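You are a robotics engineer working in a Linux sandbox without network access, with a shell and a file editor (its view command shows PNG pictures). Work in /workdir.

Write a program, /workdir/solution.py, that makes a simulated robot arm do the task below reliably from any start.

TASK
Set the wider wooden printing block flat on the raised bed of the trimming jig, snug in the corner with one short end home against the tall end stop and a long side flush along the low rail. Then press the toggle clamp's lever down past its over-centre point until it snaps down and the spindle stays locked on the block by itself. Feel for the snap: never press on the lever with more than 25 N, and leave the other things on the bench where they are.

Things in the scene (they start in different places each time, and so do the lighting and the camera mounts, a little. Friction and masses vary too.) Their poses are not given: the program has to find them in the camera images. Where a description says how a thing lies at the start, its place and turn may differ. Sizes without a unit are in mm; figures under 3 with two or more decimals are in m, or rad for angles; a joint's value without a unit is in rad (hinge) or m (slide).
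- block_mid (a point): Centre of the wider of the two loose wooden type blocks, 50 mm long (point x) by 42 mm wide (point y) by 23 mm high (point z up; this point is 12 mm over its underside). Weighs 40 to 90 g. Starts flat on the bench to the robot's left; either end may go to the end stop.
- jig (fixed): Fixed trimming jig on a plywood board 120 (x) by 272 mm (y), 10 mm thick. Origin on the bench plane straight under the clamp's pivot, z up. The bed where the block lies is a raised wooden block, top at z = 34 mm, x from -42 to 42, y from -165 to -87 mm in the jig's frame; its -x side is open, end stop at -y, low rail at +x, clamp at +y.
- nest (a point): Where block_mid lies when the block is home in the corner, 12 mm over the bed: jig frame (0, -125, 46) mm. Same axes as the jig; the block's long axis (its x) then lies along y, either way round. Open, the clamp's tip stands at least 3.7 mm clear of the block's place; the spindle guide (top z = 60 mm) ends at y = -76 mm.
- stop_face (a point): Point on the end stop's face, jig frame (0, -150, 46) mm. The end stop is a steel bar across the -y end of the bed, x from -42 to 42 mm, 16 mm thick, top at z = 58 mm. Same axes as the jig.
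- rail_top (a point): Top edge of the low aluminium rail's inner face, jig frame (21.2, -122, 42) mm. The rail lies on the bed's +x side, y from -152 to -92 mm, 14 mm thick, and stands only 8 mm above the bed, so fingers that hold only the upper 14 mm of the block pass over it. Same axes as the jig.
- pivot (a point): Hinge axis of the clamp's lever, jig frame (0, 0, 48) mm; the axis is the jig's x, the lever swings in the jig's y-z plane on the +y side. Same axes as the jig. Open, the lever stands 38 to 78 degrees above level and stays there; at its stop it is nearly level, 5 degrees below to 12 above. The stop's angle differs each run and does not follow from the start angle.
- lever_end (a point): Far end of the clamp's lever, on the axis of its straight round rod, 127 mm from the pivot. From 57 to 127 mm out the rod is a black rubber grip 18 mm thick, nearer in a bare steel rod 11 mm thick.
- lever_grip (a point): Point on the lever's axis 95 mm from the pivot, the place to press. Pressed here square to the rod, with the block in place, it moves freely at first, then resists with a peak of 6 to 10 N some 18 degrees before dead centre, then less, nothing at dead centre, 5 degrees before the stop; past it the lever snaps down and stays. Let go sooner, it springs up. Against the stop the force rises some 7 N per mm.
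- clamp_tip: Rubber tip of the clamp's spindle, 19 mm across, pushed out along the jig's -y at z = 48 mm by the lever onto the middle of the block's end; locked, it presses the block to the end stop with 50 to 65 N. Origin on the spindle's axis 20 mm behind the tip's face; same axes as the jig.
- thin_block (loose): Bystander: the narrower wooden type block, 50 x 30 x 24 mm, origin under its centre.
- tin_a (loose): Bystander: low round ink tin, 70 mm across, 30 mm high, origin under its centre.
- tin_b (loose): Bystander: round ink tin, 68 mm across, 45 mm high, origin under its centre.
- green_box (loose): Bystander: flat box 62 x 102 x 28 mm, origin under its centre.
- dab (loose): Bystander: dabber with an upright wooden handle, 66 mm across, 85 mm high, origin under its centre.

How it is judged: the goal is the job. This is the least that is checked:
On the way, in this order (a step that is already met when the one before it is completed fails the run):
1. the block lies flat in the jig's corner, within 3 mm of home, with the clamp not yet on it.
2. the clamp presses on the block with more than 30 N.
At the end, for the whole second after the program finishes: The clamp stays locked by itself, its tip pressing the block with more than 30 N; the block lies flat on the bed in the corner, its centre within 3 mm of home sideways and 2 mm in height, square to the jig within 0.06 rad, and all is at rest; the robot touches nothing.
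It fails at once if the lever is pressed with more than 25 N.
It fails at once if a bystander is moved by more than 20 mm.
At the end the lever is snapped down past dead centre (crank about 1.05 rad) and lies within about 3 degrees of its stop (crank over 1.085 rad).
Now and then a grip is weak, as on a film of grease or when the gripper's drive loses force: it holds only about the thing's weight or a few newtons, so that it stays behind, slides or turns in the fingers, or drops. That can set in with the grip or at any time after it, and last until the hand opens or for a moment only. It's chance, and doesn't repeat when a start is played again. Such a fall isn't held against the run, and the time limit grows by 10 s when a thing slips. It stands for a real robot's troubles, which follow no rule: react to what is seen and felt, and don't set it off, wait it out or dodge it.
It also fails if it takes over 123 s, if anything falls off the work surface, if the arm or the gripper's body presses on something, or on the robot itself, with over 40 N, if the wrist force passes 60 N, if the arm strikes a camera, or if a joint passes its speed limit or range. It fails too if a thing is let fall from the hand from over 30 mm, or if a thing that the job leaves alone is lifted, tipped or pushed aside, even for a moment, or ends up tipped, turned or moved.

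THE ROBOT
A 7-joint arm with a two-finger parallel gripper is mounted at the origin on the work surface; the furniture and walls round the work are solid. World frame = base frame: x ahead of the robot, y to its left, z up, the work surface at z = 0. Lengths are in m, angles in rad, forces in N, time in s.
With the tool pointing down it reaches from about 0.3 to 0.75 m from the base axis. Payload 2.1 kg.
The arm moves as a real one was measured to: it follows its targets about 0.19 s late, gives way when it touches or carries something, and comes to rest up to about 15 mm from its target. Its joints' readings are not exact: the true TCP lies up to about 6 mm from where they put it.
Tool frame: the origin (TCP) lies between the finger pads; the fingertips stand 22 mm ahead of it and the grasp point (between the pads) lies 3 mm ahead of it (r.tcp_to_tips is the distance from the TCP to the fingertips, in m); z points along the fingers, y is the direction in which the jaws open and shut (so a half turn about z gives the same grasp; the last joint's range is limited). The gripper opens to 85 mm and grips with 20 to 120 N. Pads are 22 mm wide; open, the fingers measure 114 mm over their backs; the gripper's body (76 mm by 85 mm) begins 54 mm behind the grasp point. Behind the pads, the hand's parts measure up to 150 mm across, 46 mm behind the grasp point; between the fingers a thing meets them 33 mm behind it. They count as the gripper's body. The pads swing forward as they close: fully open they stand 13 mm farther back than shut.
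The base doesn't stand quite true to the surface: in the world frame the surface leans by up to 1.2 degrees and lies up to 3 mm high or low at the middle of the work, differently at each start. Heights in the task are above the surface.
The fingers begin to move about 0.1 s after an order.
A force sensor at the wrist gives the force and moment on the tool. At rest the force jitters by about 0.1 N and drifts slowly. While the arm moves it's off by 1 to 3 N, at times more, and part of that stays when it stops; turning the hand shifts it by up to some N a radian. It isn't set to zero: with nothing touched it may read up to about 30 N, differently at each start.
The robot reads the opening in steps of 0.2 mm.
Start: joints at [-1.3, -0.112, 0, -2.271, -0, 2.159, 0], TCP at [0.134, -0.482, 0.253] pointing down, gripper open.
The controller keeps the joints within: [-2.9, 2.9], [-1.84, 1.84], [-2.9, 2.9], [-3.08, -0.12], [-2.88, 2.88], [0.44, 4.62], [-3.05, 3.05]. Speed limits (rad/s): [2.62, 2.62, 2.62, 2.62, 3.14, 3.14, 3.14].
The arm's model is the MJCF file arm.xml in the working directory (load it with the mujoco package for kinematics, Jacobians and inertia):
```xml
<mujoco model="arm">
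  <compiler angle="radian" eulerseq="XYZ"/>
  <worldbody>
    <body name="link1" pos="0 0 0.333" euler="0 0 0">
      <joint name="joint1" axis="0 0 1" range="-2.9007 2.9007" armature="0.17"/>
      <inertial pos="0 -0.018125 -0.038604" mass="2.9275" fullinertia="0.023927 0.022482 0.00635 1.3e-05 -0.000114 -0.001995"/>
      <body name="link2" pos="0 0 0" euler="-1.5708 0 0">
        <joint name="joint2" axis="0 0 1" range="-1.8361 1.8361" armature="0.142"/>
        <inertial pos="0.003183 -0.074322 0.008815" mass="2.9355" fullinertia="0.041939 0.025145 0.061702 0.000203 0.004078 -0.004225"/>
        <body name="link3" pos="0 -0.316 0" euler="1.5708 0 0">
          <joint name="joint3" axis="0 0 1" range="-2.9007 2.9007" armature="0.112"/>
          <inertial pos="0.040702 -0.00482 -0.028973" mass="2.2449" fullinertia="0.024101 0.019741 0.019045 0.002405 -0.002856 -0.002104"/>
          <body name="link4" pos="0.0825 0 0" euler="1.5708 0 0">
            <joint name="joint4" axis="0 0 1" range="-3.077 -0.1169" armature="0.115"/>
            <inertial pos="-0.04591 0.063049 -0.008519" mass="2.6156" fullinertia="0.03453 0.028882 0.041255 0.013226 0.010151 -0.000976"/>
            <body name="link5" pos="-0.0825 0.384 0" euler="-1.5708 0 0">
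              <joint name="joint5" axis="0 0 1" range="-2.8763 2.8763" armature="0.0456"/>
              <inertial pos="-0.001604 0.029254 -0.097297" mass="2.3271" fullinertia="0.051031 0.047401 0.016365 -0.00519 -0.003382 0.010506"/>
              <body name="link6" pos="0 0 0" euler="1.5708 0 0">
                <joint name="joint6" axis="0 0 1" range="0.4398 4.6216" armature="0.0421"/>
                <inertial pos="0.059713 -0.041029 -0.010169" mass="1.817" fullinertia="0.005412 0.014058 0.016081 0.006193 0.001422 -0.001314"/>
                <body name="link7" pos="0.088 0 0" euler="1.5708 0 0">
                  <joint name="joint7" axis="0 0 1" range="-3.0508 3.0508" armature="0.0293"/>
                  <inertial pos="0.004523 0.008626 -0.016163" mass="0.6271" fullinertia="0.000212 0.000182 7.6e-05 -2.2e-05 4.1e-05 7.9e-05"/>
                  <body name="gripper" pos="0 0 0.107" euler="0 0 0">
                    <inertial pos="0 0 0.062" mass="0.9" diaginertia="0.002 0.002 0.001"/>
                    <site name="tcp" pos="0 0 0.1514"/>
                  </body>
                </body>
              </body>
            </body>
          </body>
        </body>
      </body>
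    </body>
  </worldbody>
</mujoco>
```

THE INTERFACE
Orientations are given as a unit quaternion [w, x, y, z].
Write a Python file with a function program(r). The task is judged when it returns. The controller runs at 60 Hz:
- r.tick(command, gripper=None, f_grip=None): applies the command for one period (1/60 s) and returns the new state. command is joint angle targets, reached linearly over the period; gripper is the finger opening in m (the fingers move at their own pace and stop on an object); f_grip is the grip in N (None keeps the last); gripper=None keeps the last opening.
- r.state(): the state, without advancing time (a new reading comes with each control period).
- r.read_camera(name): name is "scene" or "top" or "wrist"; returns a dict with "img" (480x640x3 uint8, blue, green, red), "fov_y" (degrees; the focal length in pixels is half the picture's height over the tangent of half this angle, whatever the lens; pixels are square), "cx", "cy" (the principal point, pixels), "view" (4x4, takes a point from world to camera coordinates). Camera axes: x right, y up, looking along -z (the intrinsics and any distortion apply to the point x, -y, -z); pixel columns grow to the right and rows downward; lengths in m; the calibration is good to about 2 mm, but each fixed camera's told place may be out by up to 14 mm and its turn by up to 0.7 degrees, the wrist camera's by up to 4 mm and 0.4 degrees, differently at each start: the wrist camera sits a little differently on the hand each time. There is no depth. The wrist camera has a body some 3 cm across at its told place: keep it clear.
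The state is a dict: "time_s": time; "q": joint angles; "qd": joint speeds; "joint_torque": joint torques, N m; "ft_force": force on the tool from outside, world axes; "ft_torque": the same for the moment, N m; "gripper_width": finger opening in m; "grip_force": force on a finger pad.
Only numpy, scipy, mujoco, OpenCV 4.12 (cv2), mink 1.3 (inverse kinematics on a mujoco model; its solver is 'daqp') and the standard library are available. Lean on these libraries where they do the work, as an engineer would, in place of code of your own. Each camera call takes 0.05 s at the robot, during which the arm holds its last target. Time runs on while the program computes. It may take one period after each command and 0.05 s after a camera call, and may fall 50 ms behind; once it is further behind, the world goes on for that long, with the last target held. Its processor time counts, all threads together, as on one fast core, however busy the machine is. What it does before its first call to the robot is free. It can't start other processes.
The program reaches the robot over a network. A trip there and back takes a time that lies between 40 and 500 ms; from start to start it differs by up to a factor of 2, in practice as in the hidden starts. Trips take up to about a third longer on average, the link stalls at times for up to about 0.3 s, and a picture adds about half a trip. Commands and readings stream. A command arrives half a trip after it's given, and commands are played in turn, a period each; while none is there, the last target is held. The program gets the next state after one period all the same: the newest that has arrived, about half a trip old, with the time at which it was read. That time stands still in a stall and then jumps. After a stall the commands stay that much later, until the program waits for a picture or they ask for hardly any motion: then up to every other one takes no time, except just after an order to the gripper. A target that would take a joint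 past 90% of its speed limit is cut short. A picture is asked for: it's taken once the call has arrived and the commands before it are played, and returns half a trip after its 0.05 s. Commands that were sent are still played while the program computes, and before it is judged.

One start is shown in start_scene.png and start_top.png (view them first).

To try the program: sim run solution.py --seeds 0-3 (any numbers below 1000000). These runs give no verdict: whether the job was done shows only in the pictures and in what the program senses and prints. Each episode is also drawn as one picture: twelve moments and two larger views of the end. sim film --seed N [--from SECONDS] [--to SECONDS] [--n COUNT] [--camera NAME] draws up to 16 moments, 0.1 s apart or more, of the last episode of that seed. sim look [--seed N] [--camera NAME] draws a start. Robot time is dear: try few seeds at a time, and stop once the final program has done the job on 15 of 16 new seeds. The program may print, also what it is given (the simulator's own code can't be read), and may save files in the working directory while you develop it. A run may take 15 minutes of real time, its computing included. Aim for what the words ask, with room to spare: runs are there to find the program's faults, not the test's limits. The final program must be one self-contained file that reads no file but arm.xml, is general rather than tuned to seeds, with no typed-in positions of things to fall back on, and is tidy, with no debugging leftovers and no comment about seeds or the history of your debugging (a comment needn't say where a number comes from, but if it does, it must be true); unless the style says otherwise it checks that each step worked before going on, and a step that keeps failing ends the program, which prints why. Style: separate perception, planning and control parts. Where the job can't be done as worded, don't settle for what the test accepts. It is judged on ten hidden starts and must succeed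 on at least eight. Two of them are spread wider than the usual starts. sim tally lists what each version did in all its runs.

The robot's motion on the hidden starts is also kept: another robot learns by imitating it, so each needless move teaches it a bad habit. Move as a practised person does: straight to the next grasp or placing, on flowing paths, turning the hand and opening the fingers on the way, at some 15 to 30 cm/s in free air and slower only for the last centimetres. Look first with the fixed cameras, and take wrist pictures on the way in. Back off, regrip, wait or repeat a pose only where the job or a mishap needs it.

View /workdir/start_scene.png

View /workdir/start_top.png

```bash
cd /workdir; ls -la; sim --help; sim run --help; sim look --help; sim film --help; nproc; python -V
```

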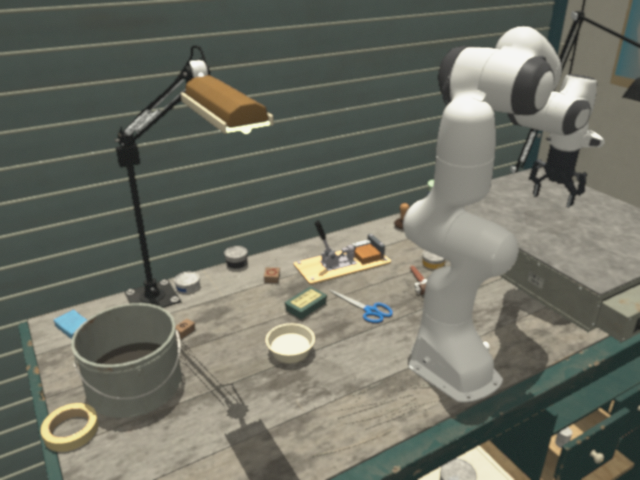

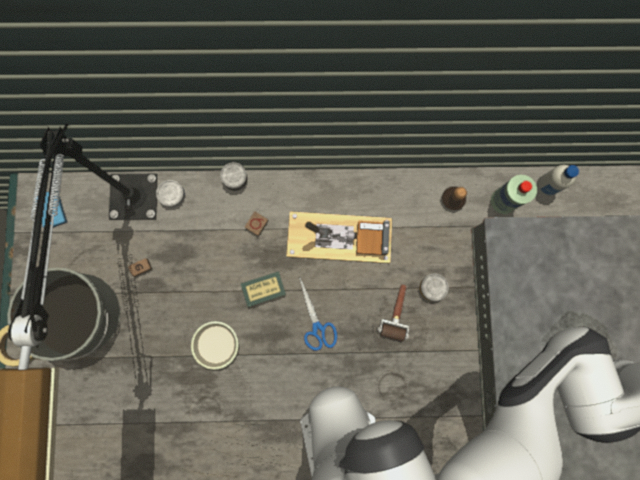

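```text
total 848
drwxr-xr-x  3 agent agent   4096 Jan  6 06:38 .
drwxr-xr-x 23 root  root    4096 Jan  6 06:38 ..
-rw-r--r--  1 agent agent   2518 Jan  1  1970 arm.xml
drwxr-xr-x  2 agent agent   4096 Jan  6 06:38 pics
-rw-r--r--  1 agent agent 382575 Jan  1  1970 start_scene.png
-rw-r--r--  1 agent agent 466025 Jan  1  1970 start_top.png
usage: sim [-h] {run,look,film,tally} ...

positional arguments:
  {run,look,film,tally}

options:
  -h, --help            show this help message and exit
usage: sim run [-h] [--seeds SEEDS] [--film] program

positional arguments:
  program

options:
  -h, --help     show this help message and exit
  --seeds SEEDS
  --film
usage: sim look [-h] [--seed SEED] [--camera CAMERA]

options:
  -h, --help       show this help message and exit
  --seed SEED
  --camera CAMERA
usage: sim film [-h] [--seed SEED] [--from START] [--to STOP] [--n N]
                [--camera CAMERA]

options:
  -h, --help       show this help message and exit
  --seed SEED
  --from START
  --to STOP
  --n N
  --camera CAMERA
4
Python 3.13.15
```

```bash
cd /workdir; for s in 0 1 2 3; do sim look --seed $s --camera top; done; sim look --seed 0 --camera wrist;  sim look --seed 0; ls -la pics; python -c "import matplotlib" ; pip list 2>/dev/null
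```

```text
picture: /workdir/pics/look_1.png
picture: /workdir/pics/look_2.png
picture: /workdir/pics/look_3.png
picture: /workdir/pics/look_4.png
picture: /workdir/pics/look_5.png
picture: /workdir/pics/look_6.png
total 2592
drwxr-xr-x 2 agent agent   4096 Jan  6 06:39 .
drwxr-xr-x 3 agent agent   4096 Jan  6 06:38 ..
-rw-r--r-- 1 agent agent 463421 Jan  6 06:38 look_1.png
-rw-r--r-- 1 agent agent 467783 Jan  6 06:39 look_2.png
-rw-r--r-- 1 agent agent 472798 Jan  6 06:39 look_3.png
-rw-r--r-- 1 agent agent 465582 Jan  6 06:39 look_4.png
-rw-r--r-- 1 agent agent 390185 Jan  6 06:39 look_5.png
-rw-r--r-- 1 agent agent 370962 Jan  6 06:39 look_6.png
Traceback (most recent call last):
  File "<string>", line 1, in <module>
    import matplotlib
ModuleNotFoundError: No module named 'matplotlib'
```

```bash
cd /workdir; python -c "
import cv2,numpy as np
I=[cv2.imread(f'pics/look_{i}.png') for i in range(1,7)]
cv2.imwrite('m.png',np.vstack([np.hstack(I[0:2]),np.hstack(I[2:4]),np.hstack(I[4:6])]))"
```

View /workdir/m.png

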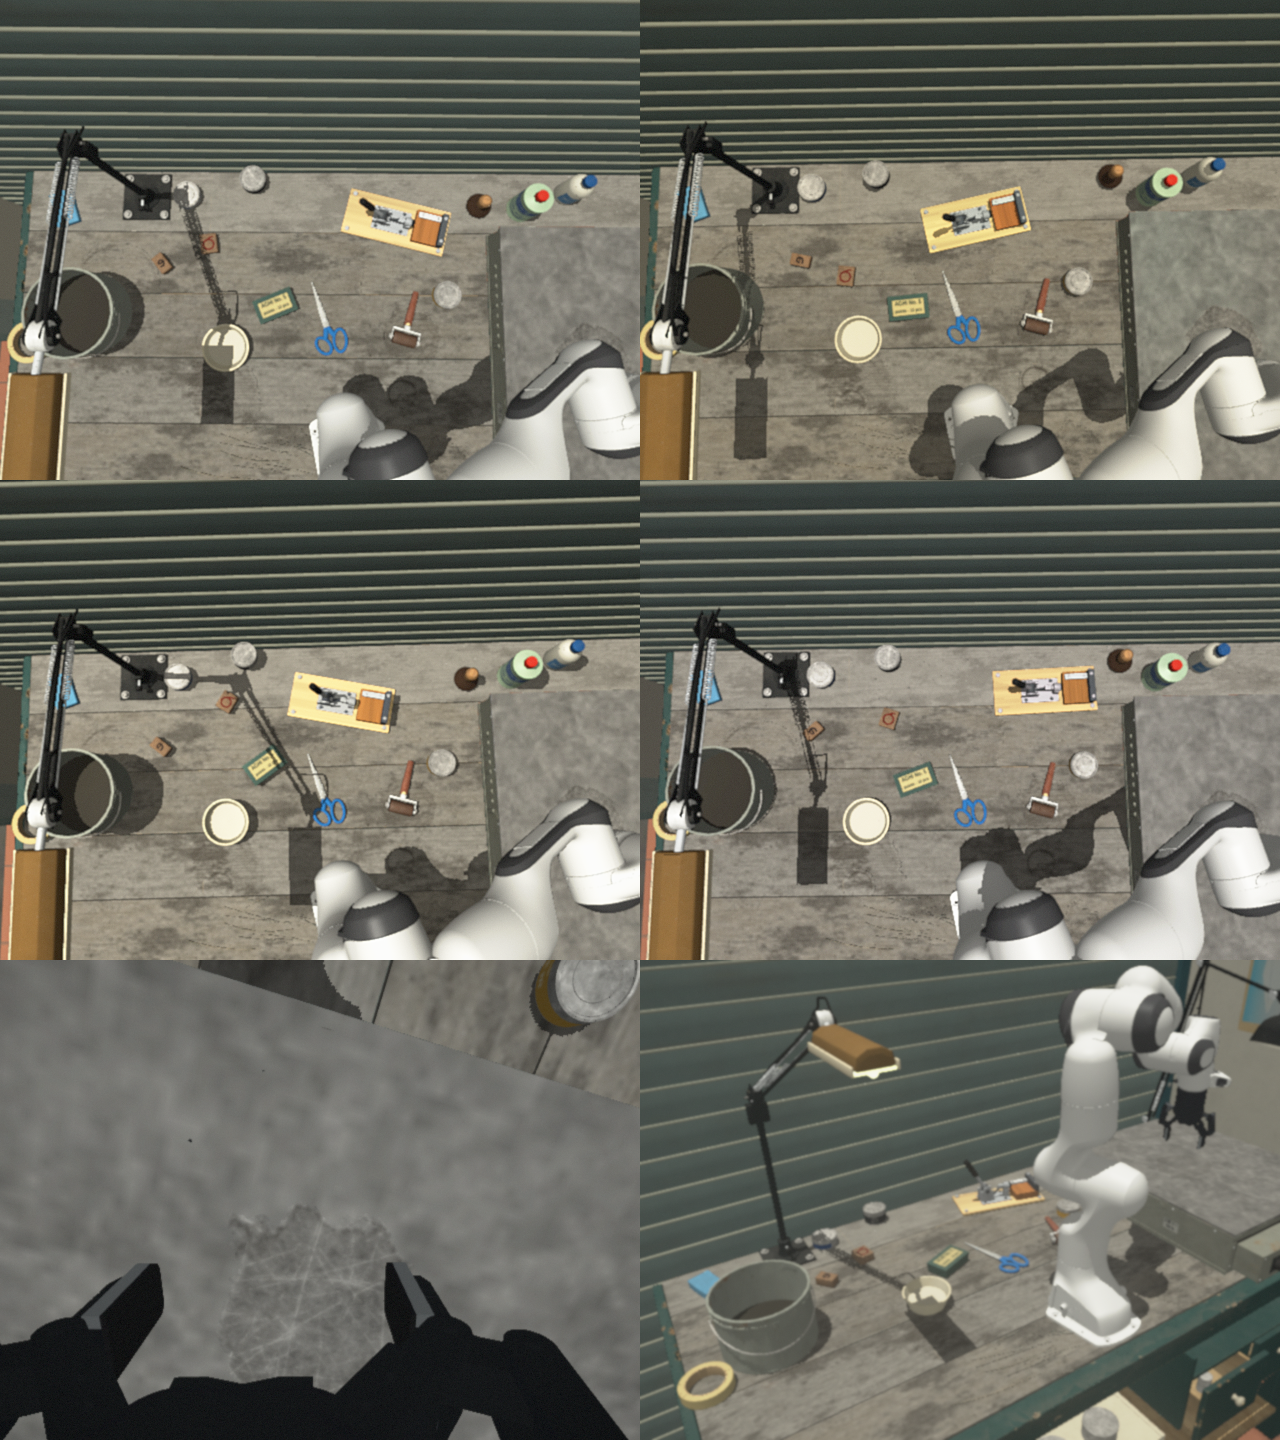

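```bash
cd /workdir; mkdir -p d; cat > probe0.py <<'E'
import numpy as np, pickle, time, os
def program(r):
    np.set_printoptions(precision=4,suppress=True)
    s=r.state(); print(s, r.tcp_to_tips, [a for a in dir(r) if a[0]!='_'])
    o={'s':s}
    for n in ('top','scene','wrist'):
        c=r.read_camera(n); o[n]=c
        print(n,{k:v for k,v in c.items() if k!='img'}, np.linalg.inv(c['view']), r.state()['time_s'])
    pickle.dump(o,open('d/p0_%d.pkl'%len(os.listdir('d')),'wb'))
E
sim run probe0.py --seeds 0-1; ls d pics
```

```text
seed 0: ran (2.83 s)
  peaks (forces smoothed over 0.04 s; joint_speed as a share of its limit): {'wrist_N': 0.05, 'joint_speed': 0.0}
  printed:
    {'time_s': 0.0, 'q': array([-1.3   , -0.1117,  0.0001, -2.2701, -0.    ,  2.1592,  0.    ]), 'qd': array([-0.0024, -0.0009, -0.0023, -0.0003,  0.0011,  0.0034,  0.0008]), 'joint_torque': array([ -0.0905, -26.4639,  -0.1843,  22.8239,   0.6637,   2.3945,
            -0.0085]), 'ft_force': array([ 2.6653,  5.062 , -8.4749]), 'ft_torque': array([ 0.1687, -0.01  ,  0.0446]), 'grip_force': 0.0, 'gripper_width': 0.085417} 0.022 ['MotionError', 'read_camera', 'state', 'tcp_to_tips', 'tick']
    top {'fov_y': 47.52522831595836, 'cx': 317.09324739404184, 'cy': 236.83470405234854, 'view': array([[-0.0031, -0.9999, -0.0097,  0.0782],
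           [ 0.9903, -0.0044,  0.1392, -0.4826],
           [-0.1392, -0.0091,  0.9902, -1.3768],
           [ 0.    ,  0.    ,  0.    ,  1.    ]])} [[-0.0031  0.9903 -0.1392  0.2865]
     [-0.9999 -0.0044 -0.0091  0.0635]
     [-0.0097  0.1392  0.9902  1.4312]
     [ 0.      0.      0.      1.    ]] 0.35
    scene {'fov_y': 45.66179040272208, 'cx': 322.96972047348277, 'cy': 231.8425209882197, 'view': array([[-0.5335, -0.845 , -0.0367,  0.2643],
           [ 0.397 , -0.2885,  0.8713, -0.257 ],
           [-0.7468,  0.4503,  0.4894, -1.3737],
           [ 0.    ,  0.    ,  0.    ,  1.    ]])} [[-0.5335  0.397  -0.7468 -0.7828]
     [-0.845  -0.2885  0.4503  0.7678]
     [-0.0367  0.8713  0.4894  0.9059]
     [ 0.      0.      0.      1.    ]] 0.8667
    wrist {'fov_y': 65.88622700689842, 'cx': 315.71883075877804, 'cy': 236.80221027310137, 'view': array([[ 0.9638,  0.2666, -0.0003, -0.0179],
           [-0.2568,  0.9278, -0.2705,  0.5169],
           [-0.0719,  0.2608,  0.9627, -0.2444],
           [ 0.    ,  0.    ,  0.    ,  1.    ]])} [[ 0.9638 -0.2568 -0.0719  0.1324]
     [ 0.2666  0.9278  0.2608 -0.411 ]
     [-0.0003 -0.2705  0.9627  0.3751]
     [ 0.      0.      0.      1.    ]] 1.3667
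seed 1: ran (2.68 s)
  peaks (forces smoothed over 0.04 s; joint_speed as a share of its limit): {'wrist_N': 0.06, 'joint_speed': 0.0}
  printed:
    {'time_s': 0.0, 'q': array([-1.3   , -0.1116,  0.    , -2.2701,  0.    ,  2.1593, -0.    ]), 'qd': array([-0.002 , -0.0002,  0.0025,  0.0017,  0.0012,  0.0017,  0.0017]), 'joint_torque': array([  0.4351, -26.6419,   0.4008,  22.7703,   0.6766,   2.3834,
            -0.0104]), 'ft_force': array([ 0.737 , -4.869 , -2.1865]), 'ft_torque': array([ 0.0157, -0.0145,  0.0163]), 'grip_force': 0.0, 'gripper_width': 0.085417} 0.022 ['MotionError', 'read_camera', 'state', 'tcp_to_tips', 'tick']
    top {'fov_y': 47.52522831595836, 'cx': 317.09324739404184, 'cy': 236.83470405234854, 'view': array([[-0.0189, -0.9998,  0.0006,  0.0781],
           [ 0.9949, -0.0188,  0.0995, -0.4377],
           [-0.0994,  0.0025,  0.995 , -1.3836],
           [ 0.    ,  0.    ,  0.    ,  1.    ]])} [[-0.0189  0.9949 -0.0994  0.2994]
     [-0.9998 -0.0188  0.0025  0.0733]
     [ 0.0006  0.0995  0.995   1.4202]
     [ 0.      0.      0.      1.    ]] 0.3083
    scene {'fov_y': 45.66179040272208, 'cx': 322.96972047348277, 'cy': 231.8425209882197, 'view': array([[-0.5041, -0.8637,  0.0009,  0.3124],
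           [ 0.4235, -0.2463,  0.8718, -0.2785],
           [-0.7527,  0.4398,  0.4899, -1.3604],
           [ 0.    ,  0.    ,  0.    ,  1.    ]])} [[-0.5041  0.4235 -0.7527 -0.7486]
     [-0.8637 -0.2463  0.4398  0.7995]
     [ 0.0009  0.8718  0.4899  0.909 ]
     [ 0.      0.      0.      1.    ]] 0.7833
    wrist {'fov_y': 65.88622700689842, 'cx': 315.71883075877804, 'cy': 236.80221027310137, 'view': array([[ 0.9638,  0.2665, -0.0003, -0.0179],
           [-0.2567,  0.9279, -0.2705,  0.5168],
           [-0.0718,  0.2608,  0.9627, -0.2444],
           [ 0.    ,  0.    ,  0.    ,  1.    ]])} [[ 0.9638 -0.2567 -0.0718  0.1323]
     [ 0.2665  0.9279  0.2608 -0.4111]
     [-0.0003 -0.2705  0.9627  0.3751]
     [ 0.      0.      0.      1.    ]] 1.2333
2 run
d:
p0_0.pkl
p0_1.pkl

pics:
look_1.png
look_2.png
look_3.png
look_4.png
look_5.png
look_6.png
```

```bash
cd /workdir; for s in $(seq 4 23); do sim look --seed $s --camera top >/dev/null; done; ls pics | wc -l; python -c "
import cv2,numpy as np
I=[cv2.imread(f'pics/look_{i}.png')[140:350,90:510] for i in [1,2,3,4]+list(range(7,27))]
cv2.imwrite('m.png',np.vstack([np.hstack(I[i:i+4]) for i in range(0,24,4)]))
cv2.imwrite('m2.png',cv2.resize(np.vstack([I[0],I[1]]),None,fx=3.5,fy=3.5,interpolation=cv2.INTER_CUBIC))"
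```

View /workdir/m.png

View /workdir/m2.png

```text
26
```

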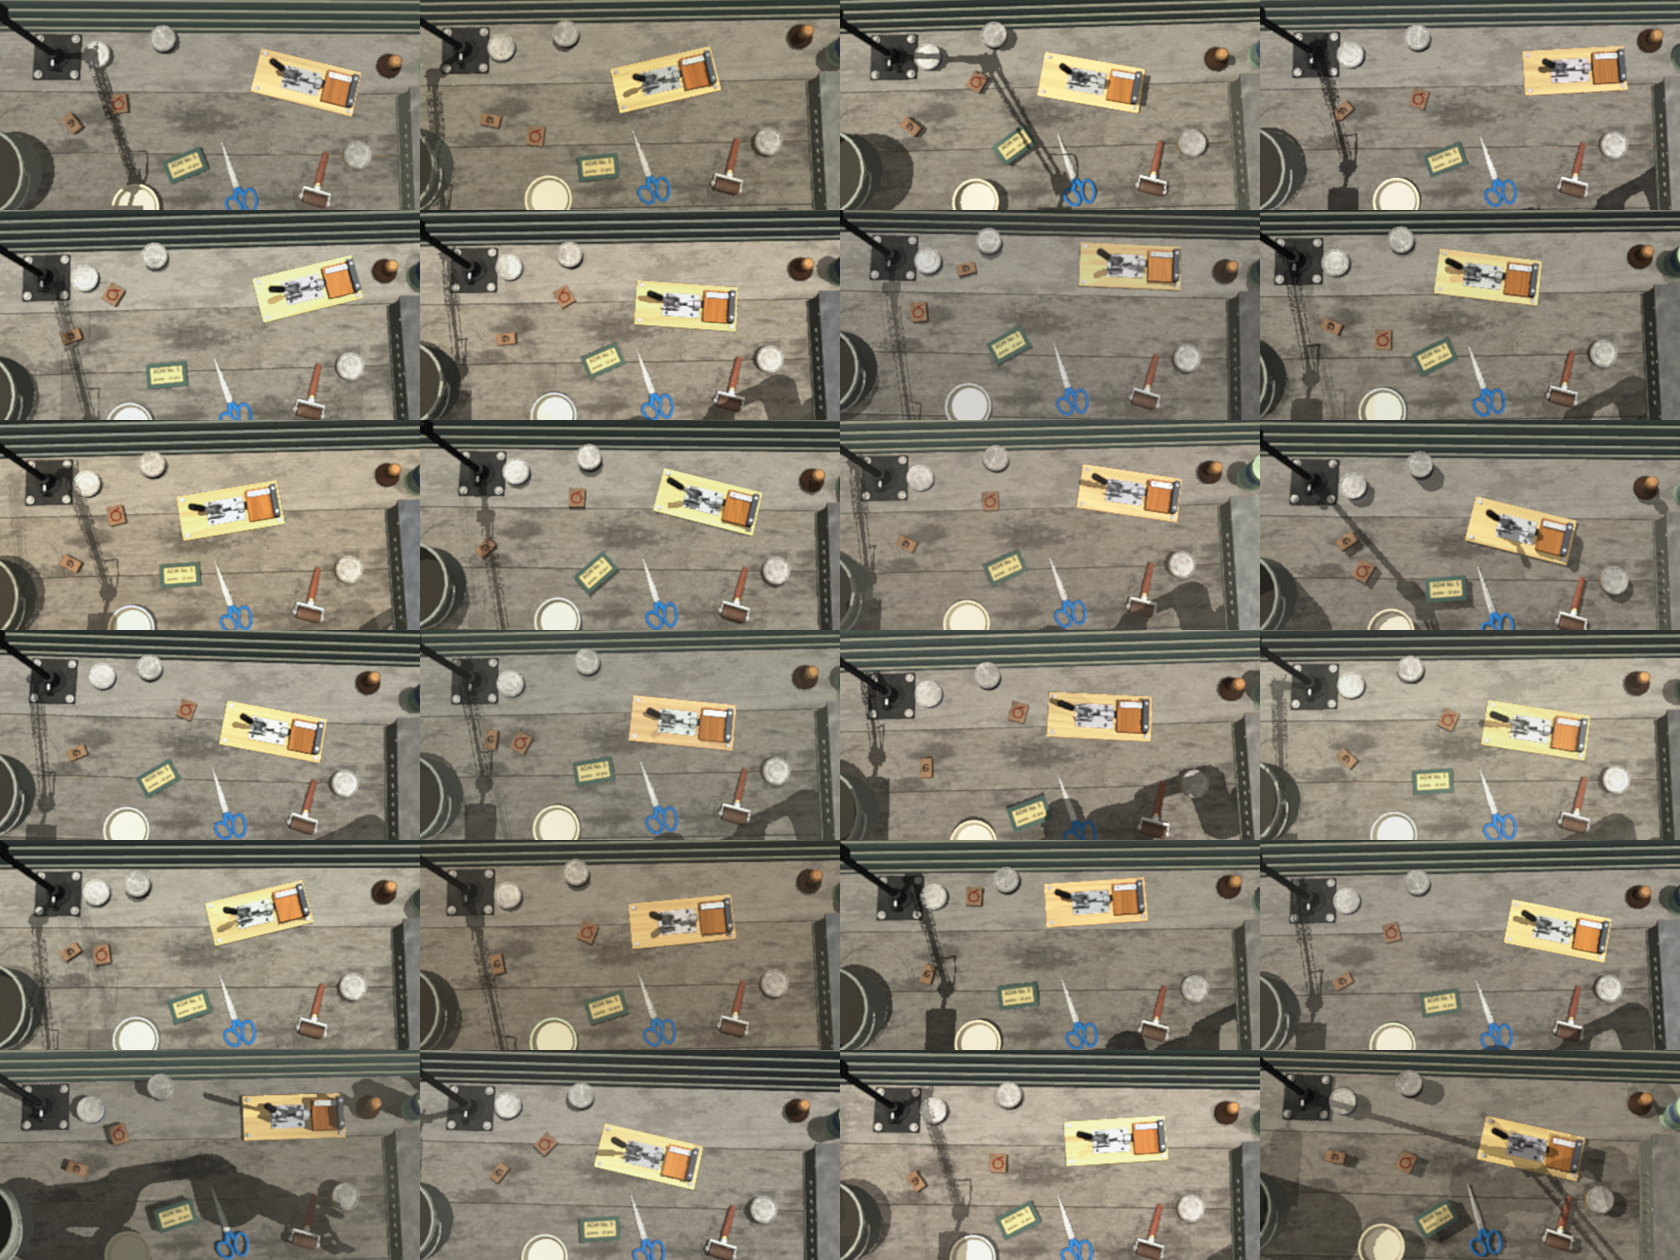

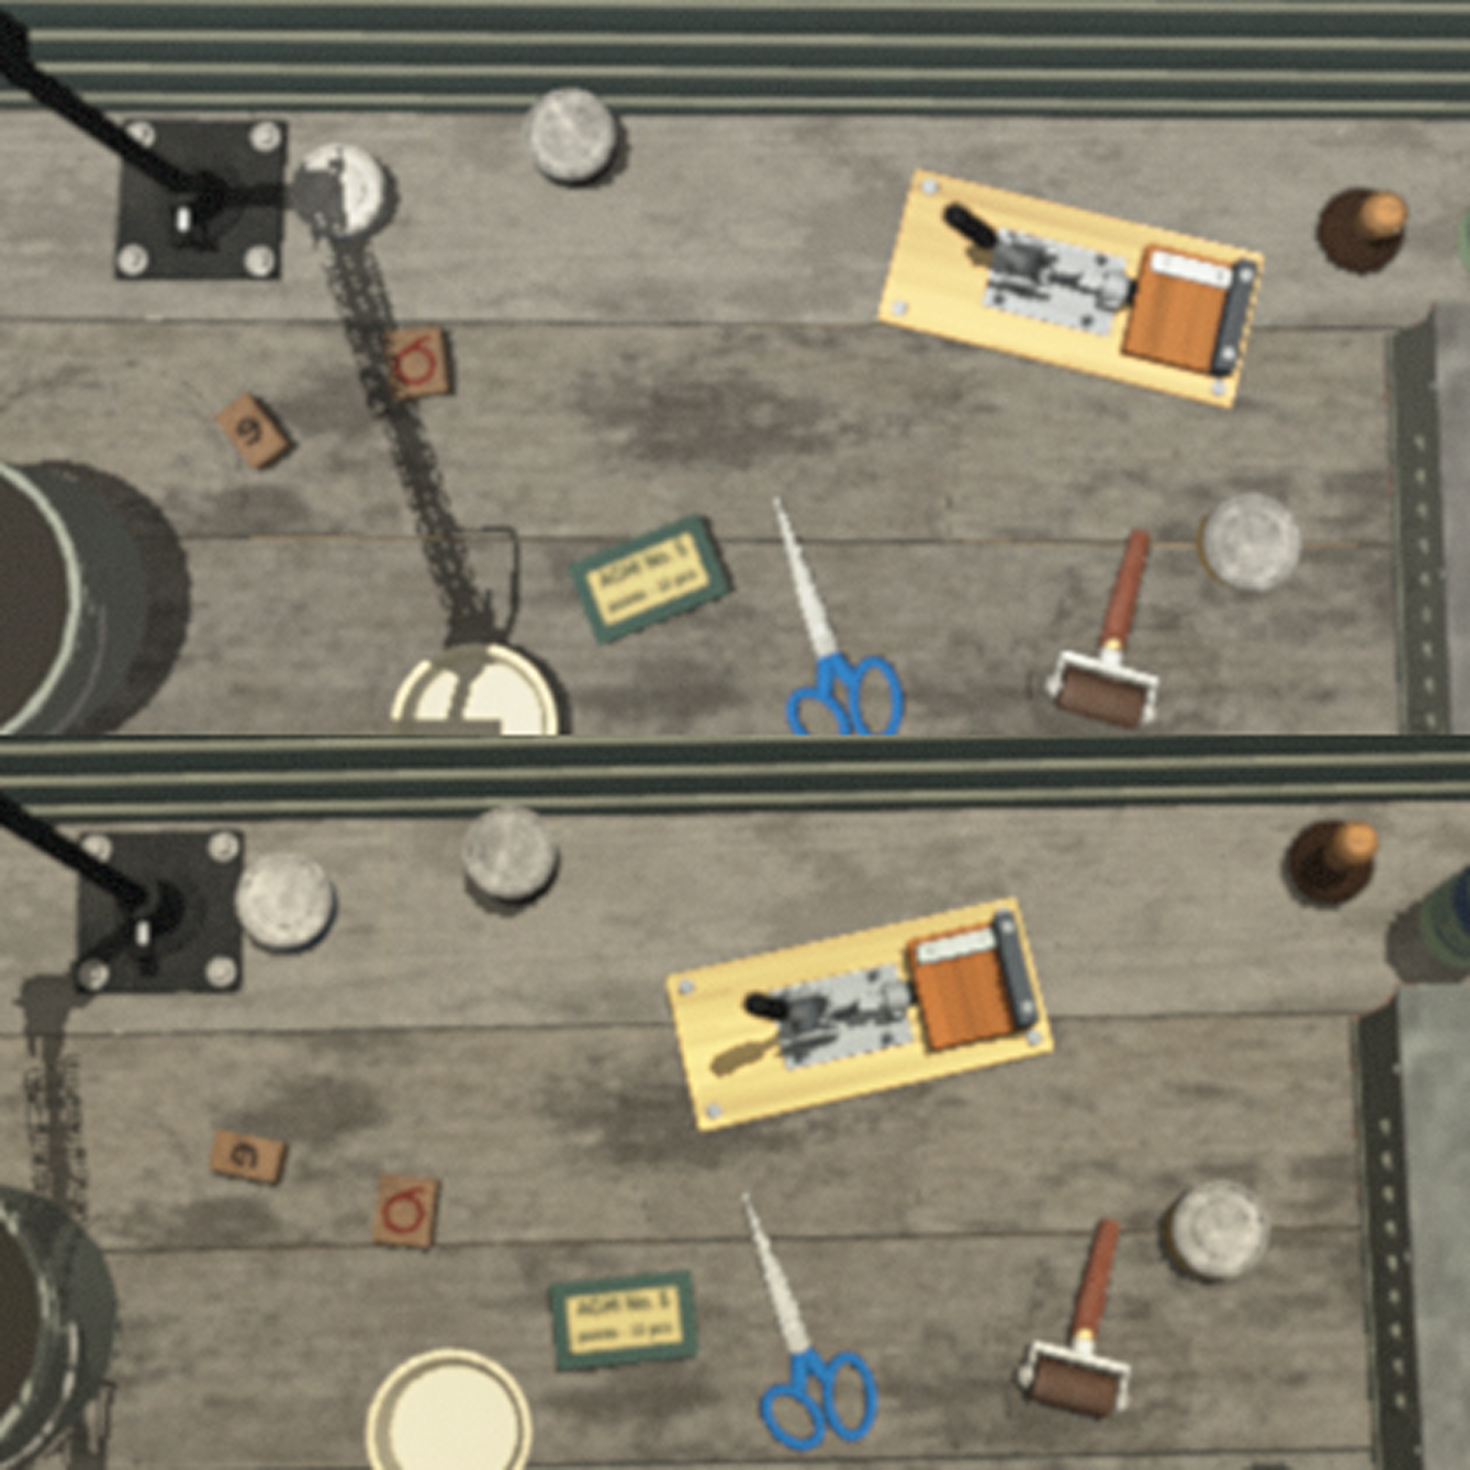

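```bash
cd /workdir; cat > t1.py <<'E'
import cv2,numpy as np,pickle
c=pickle.load(open('d/p0_0.pkl','rb'))['top']
out=[]
for i in [1,2,3,4]+list(range(7,27)):
    im=cv2.imread(f'pics/look_{i}.png').astype(np.float32)
    L=np.log(cv2.GaussianBlur(im,(0,0),0.6)+6)
    a=L[...,2]-L[...,1]; b=L[...,1]-L[...,0]
    a-=np.median(a[180:400,100:480]); b-=np.median(b[180:400,100:480])
    out.append(np.clip(np.dstack([a*0+60,b*300+60,a*400+60]),0,255).astype(np.uint8)[140:350,90:510])
cv2.imwrite('m.png',np.vstack([np.hstack(out[i:i+4]) for i in range(0,24,4)]))
for k,pts in ((0,[(209,243,.023),(393,219,.034),(428,230,.034),(349,189,.01),(451,212,.01),(442,256,.01),(341,231,.01)]),(1,[(206,276,.023),(366,212,.034),(281,208,.01),(381,186,.01),(391,230,.01),(290,253,.01)])):
  c=pickle.load(open(f'd/p0_{k}.pkl','rb'))['top']
  T=np.linalg.inv(c['view']); f=240/np.tan(np.radians(c['fov_y']/2))
  for u,v,z in pts:
    d=T[:3,:3]@[(u-c['cx'])/f,-(v-c['cy'])/f,-1]; print(k,(T[:3,3]+d*(z-T[2,3])/d[2]).round(3))
E
python t1.py
```

View /workdir/m.png

```text
0 [0.428 0.348 0.023]
0 [ 0.48  -0.126  0.034]
0 [ 0.45  -0.214  0.034]
0 [ 0.565 -0.016  0.01 ]
0 [ 0.499 -0.281  0.01 ]
0 [ 0.384 -0.253  0.01 ]
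0 [0.454 0.007 0.01 ]
1 [0.383 0.364 0.023]
1 [ 0.548 -0.051  0.034]
1 [0.564 0.172 0.01 ]
1 [ 0.622 -0.094  0.01 ]
1 [ 0.504 -0.118  0.01 ]
1 [0.444 0.148 0.01 ]
```

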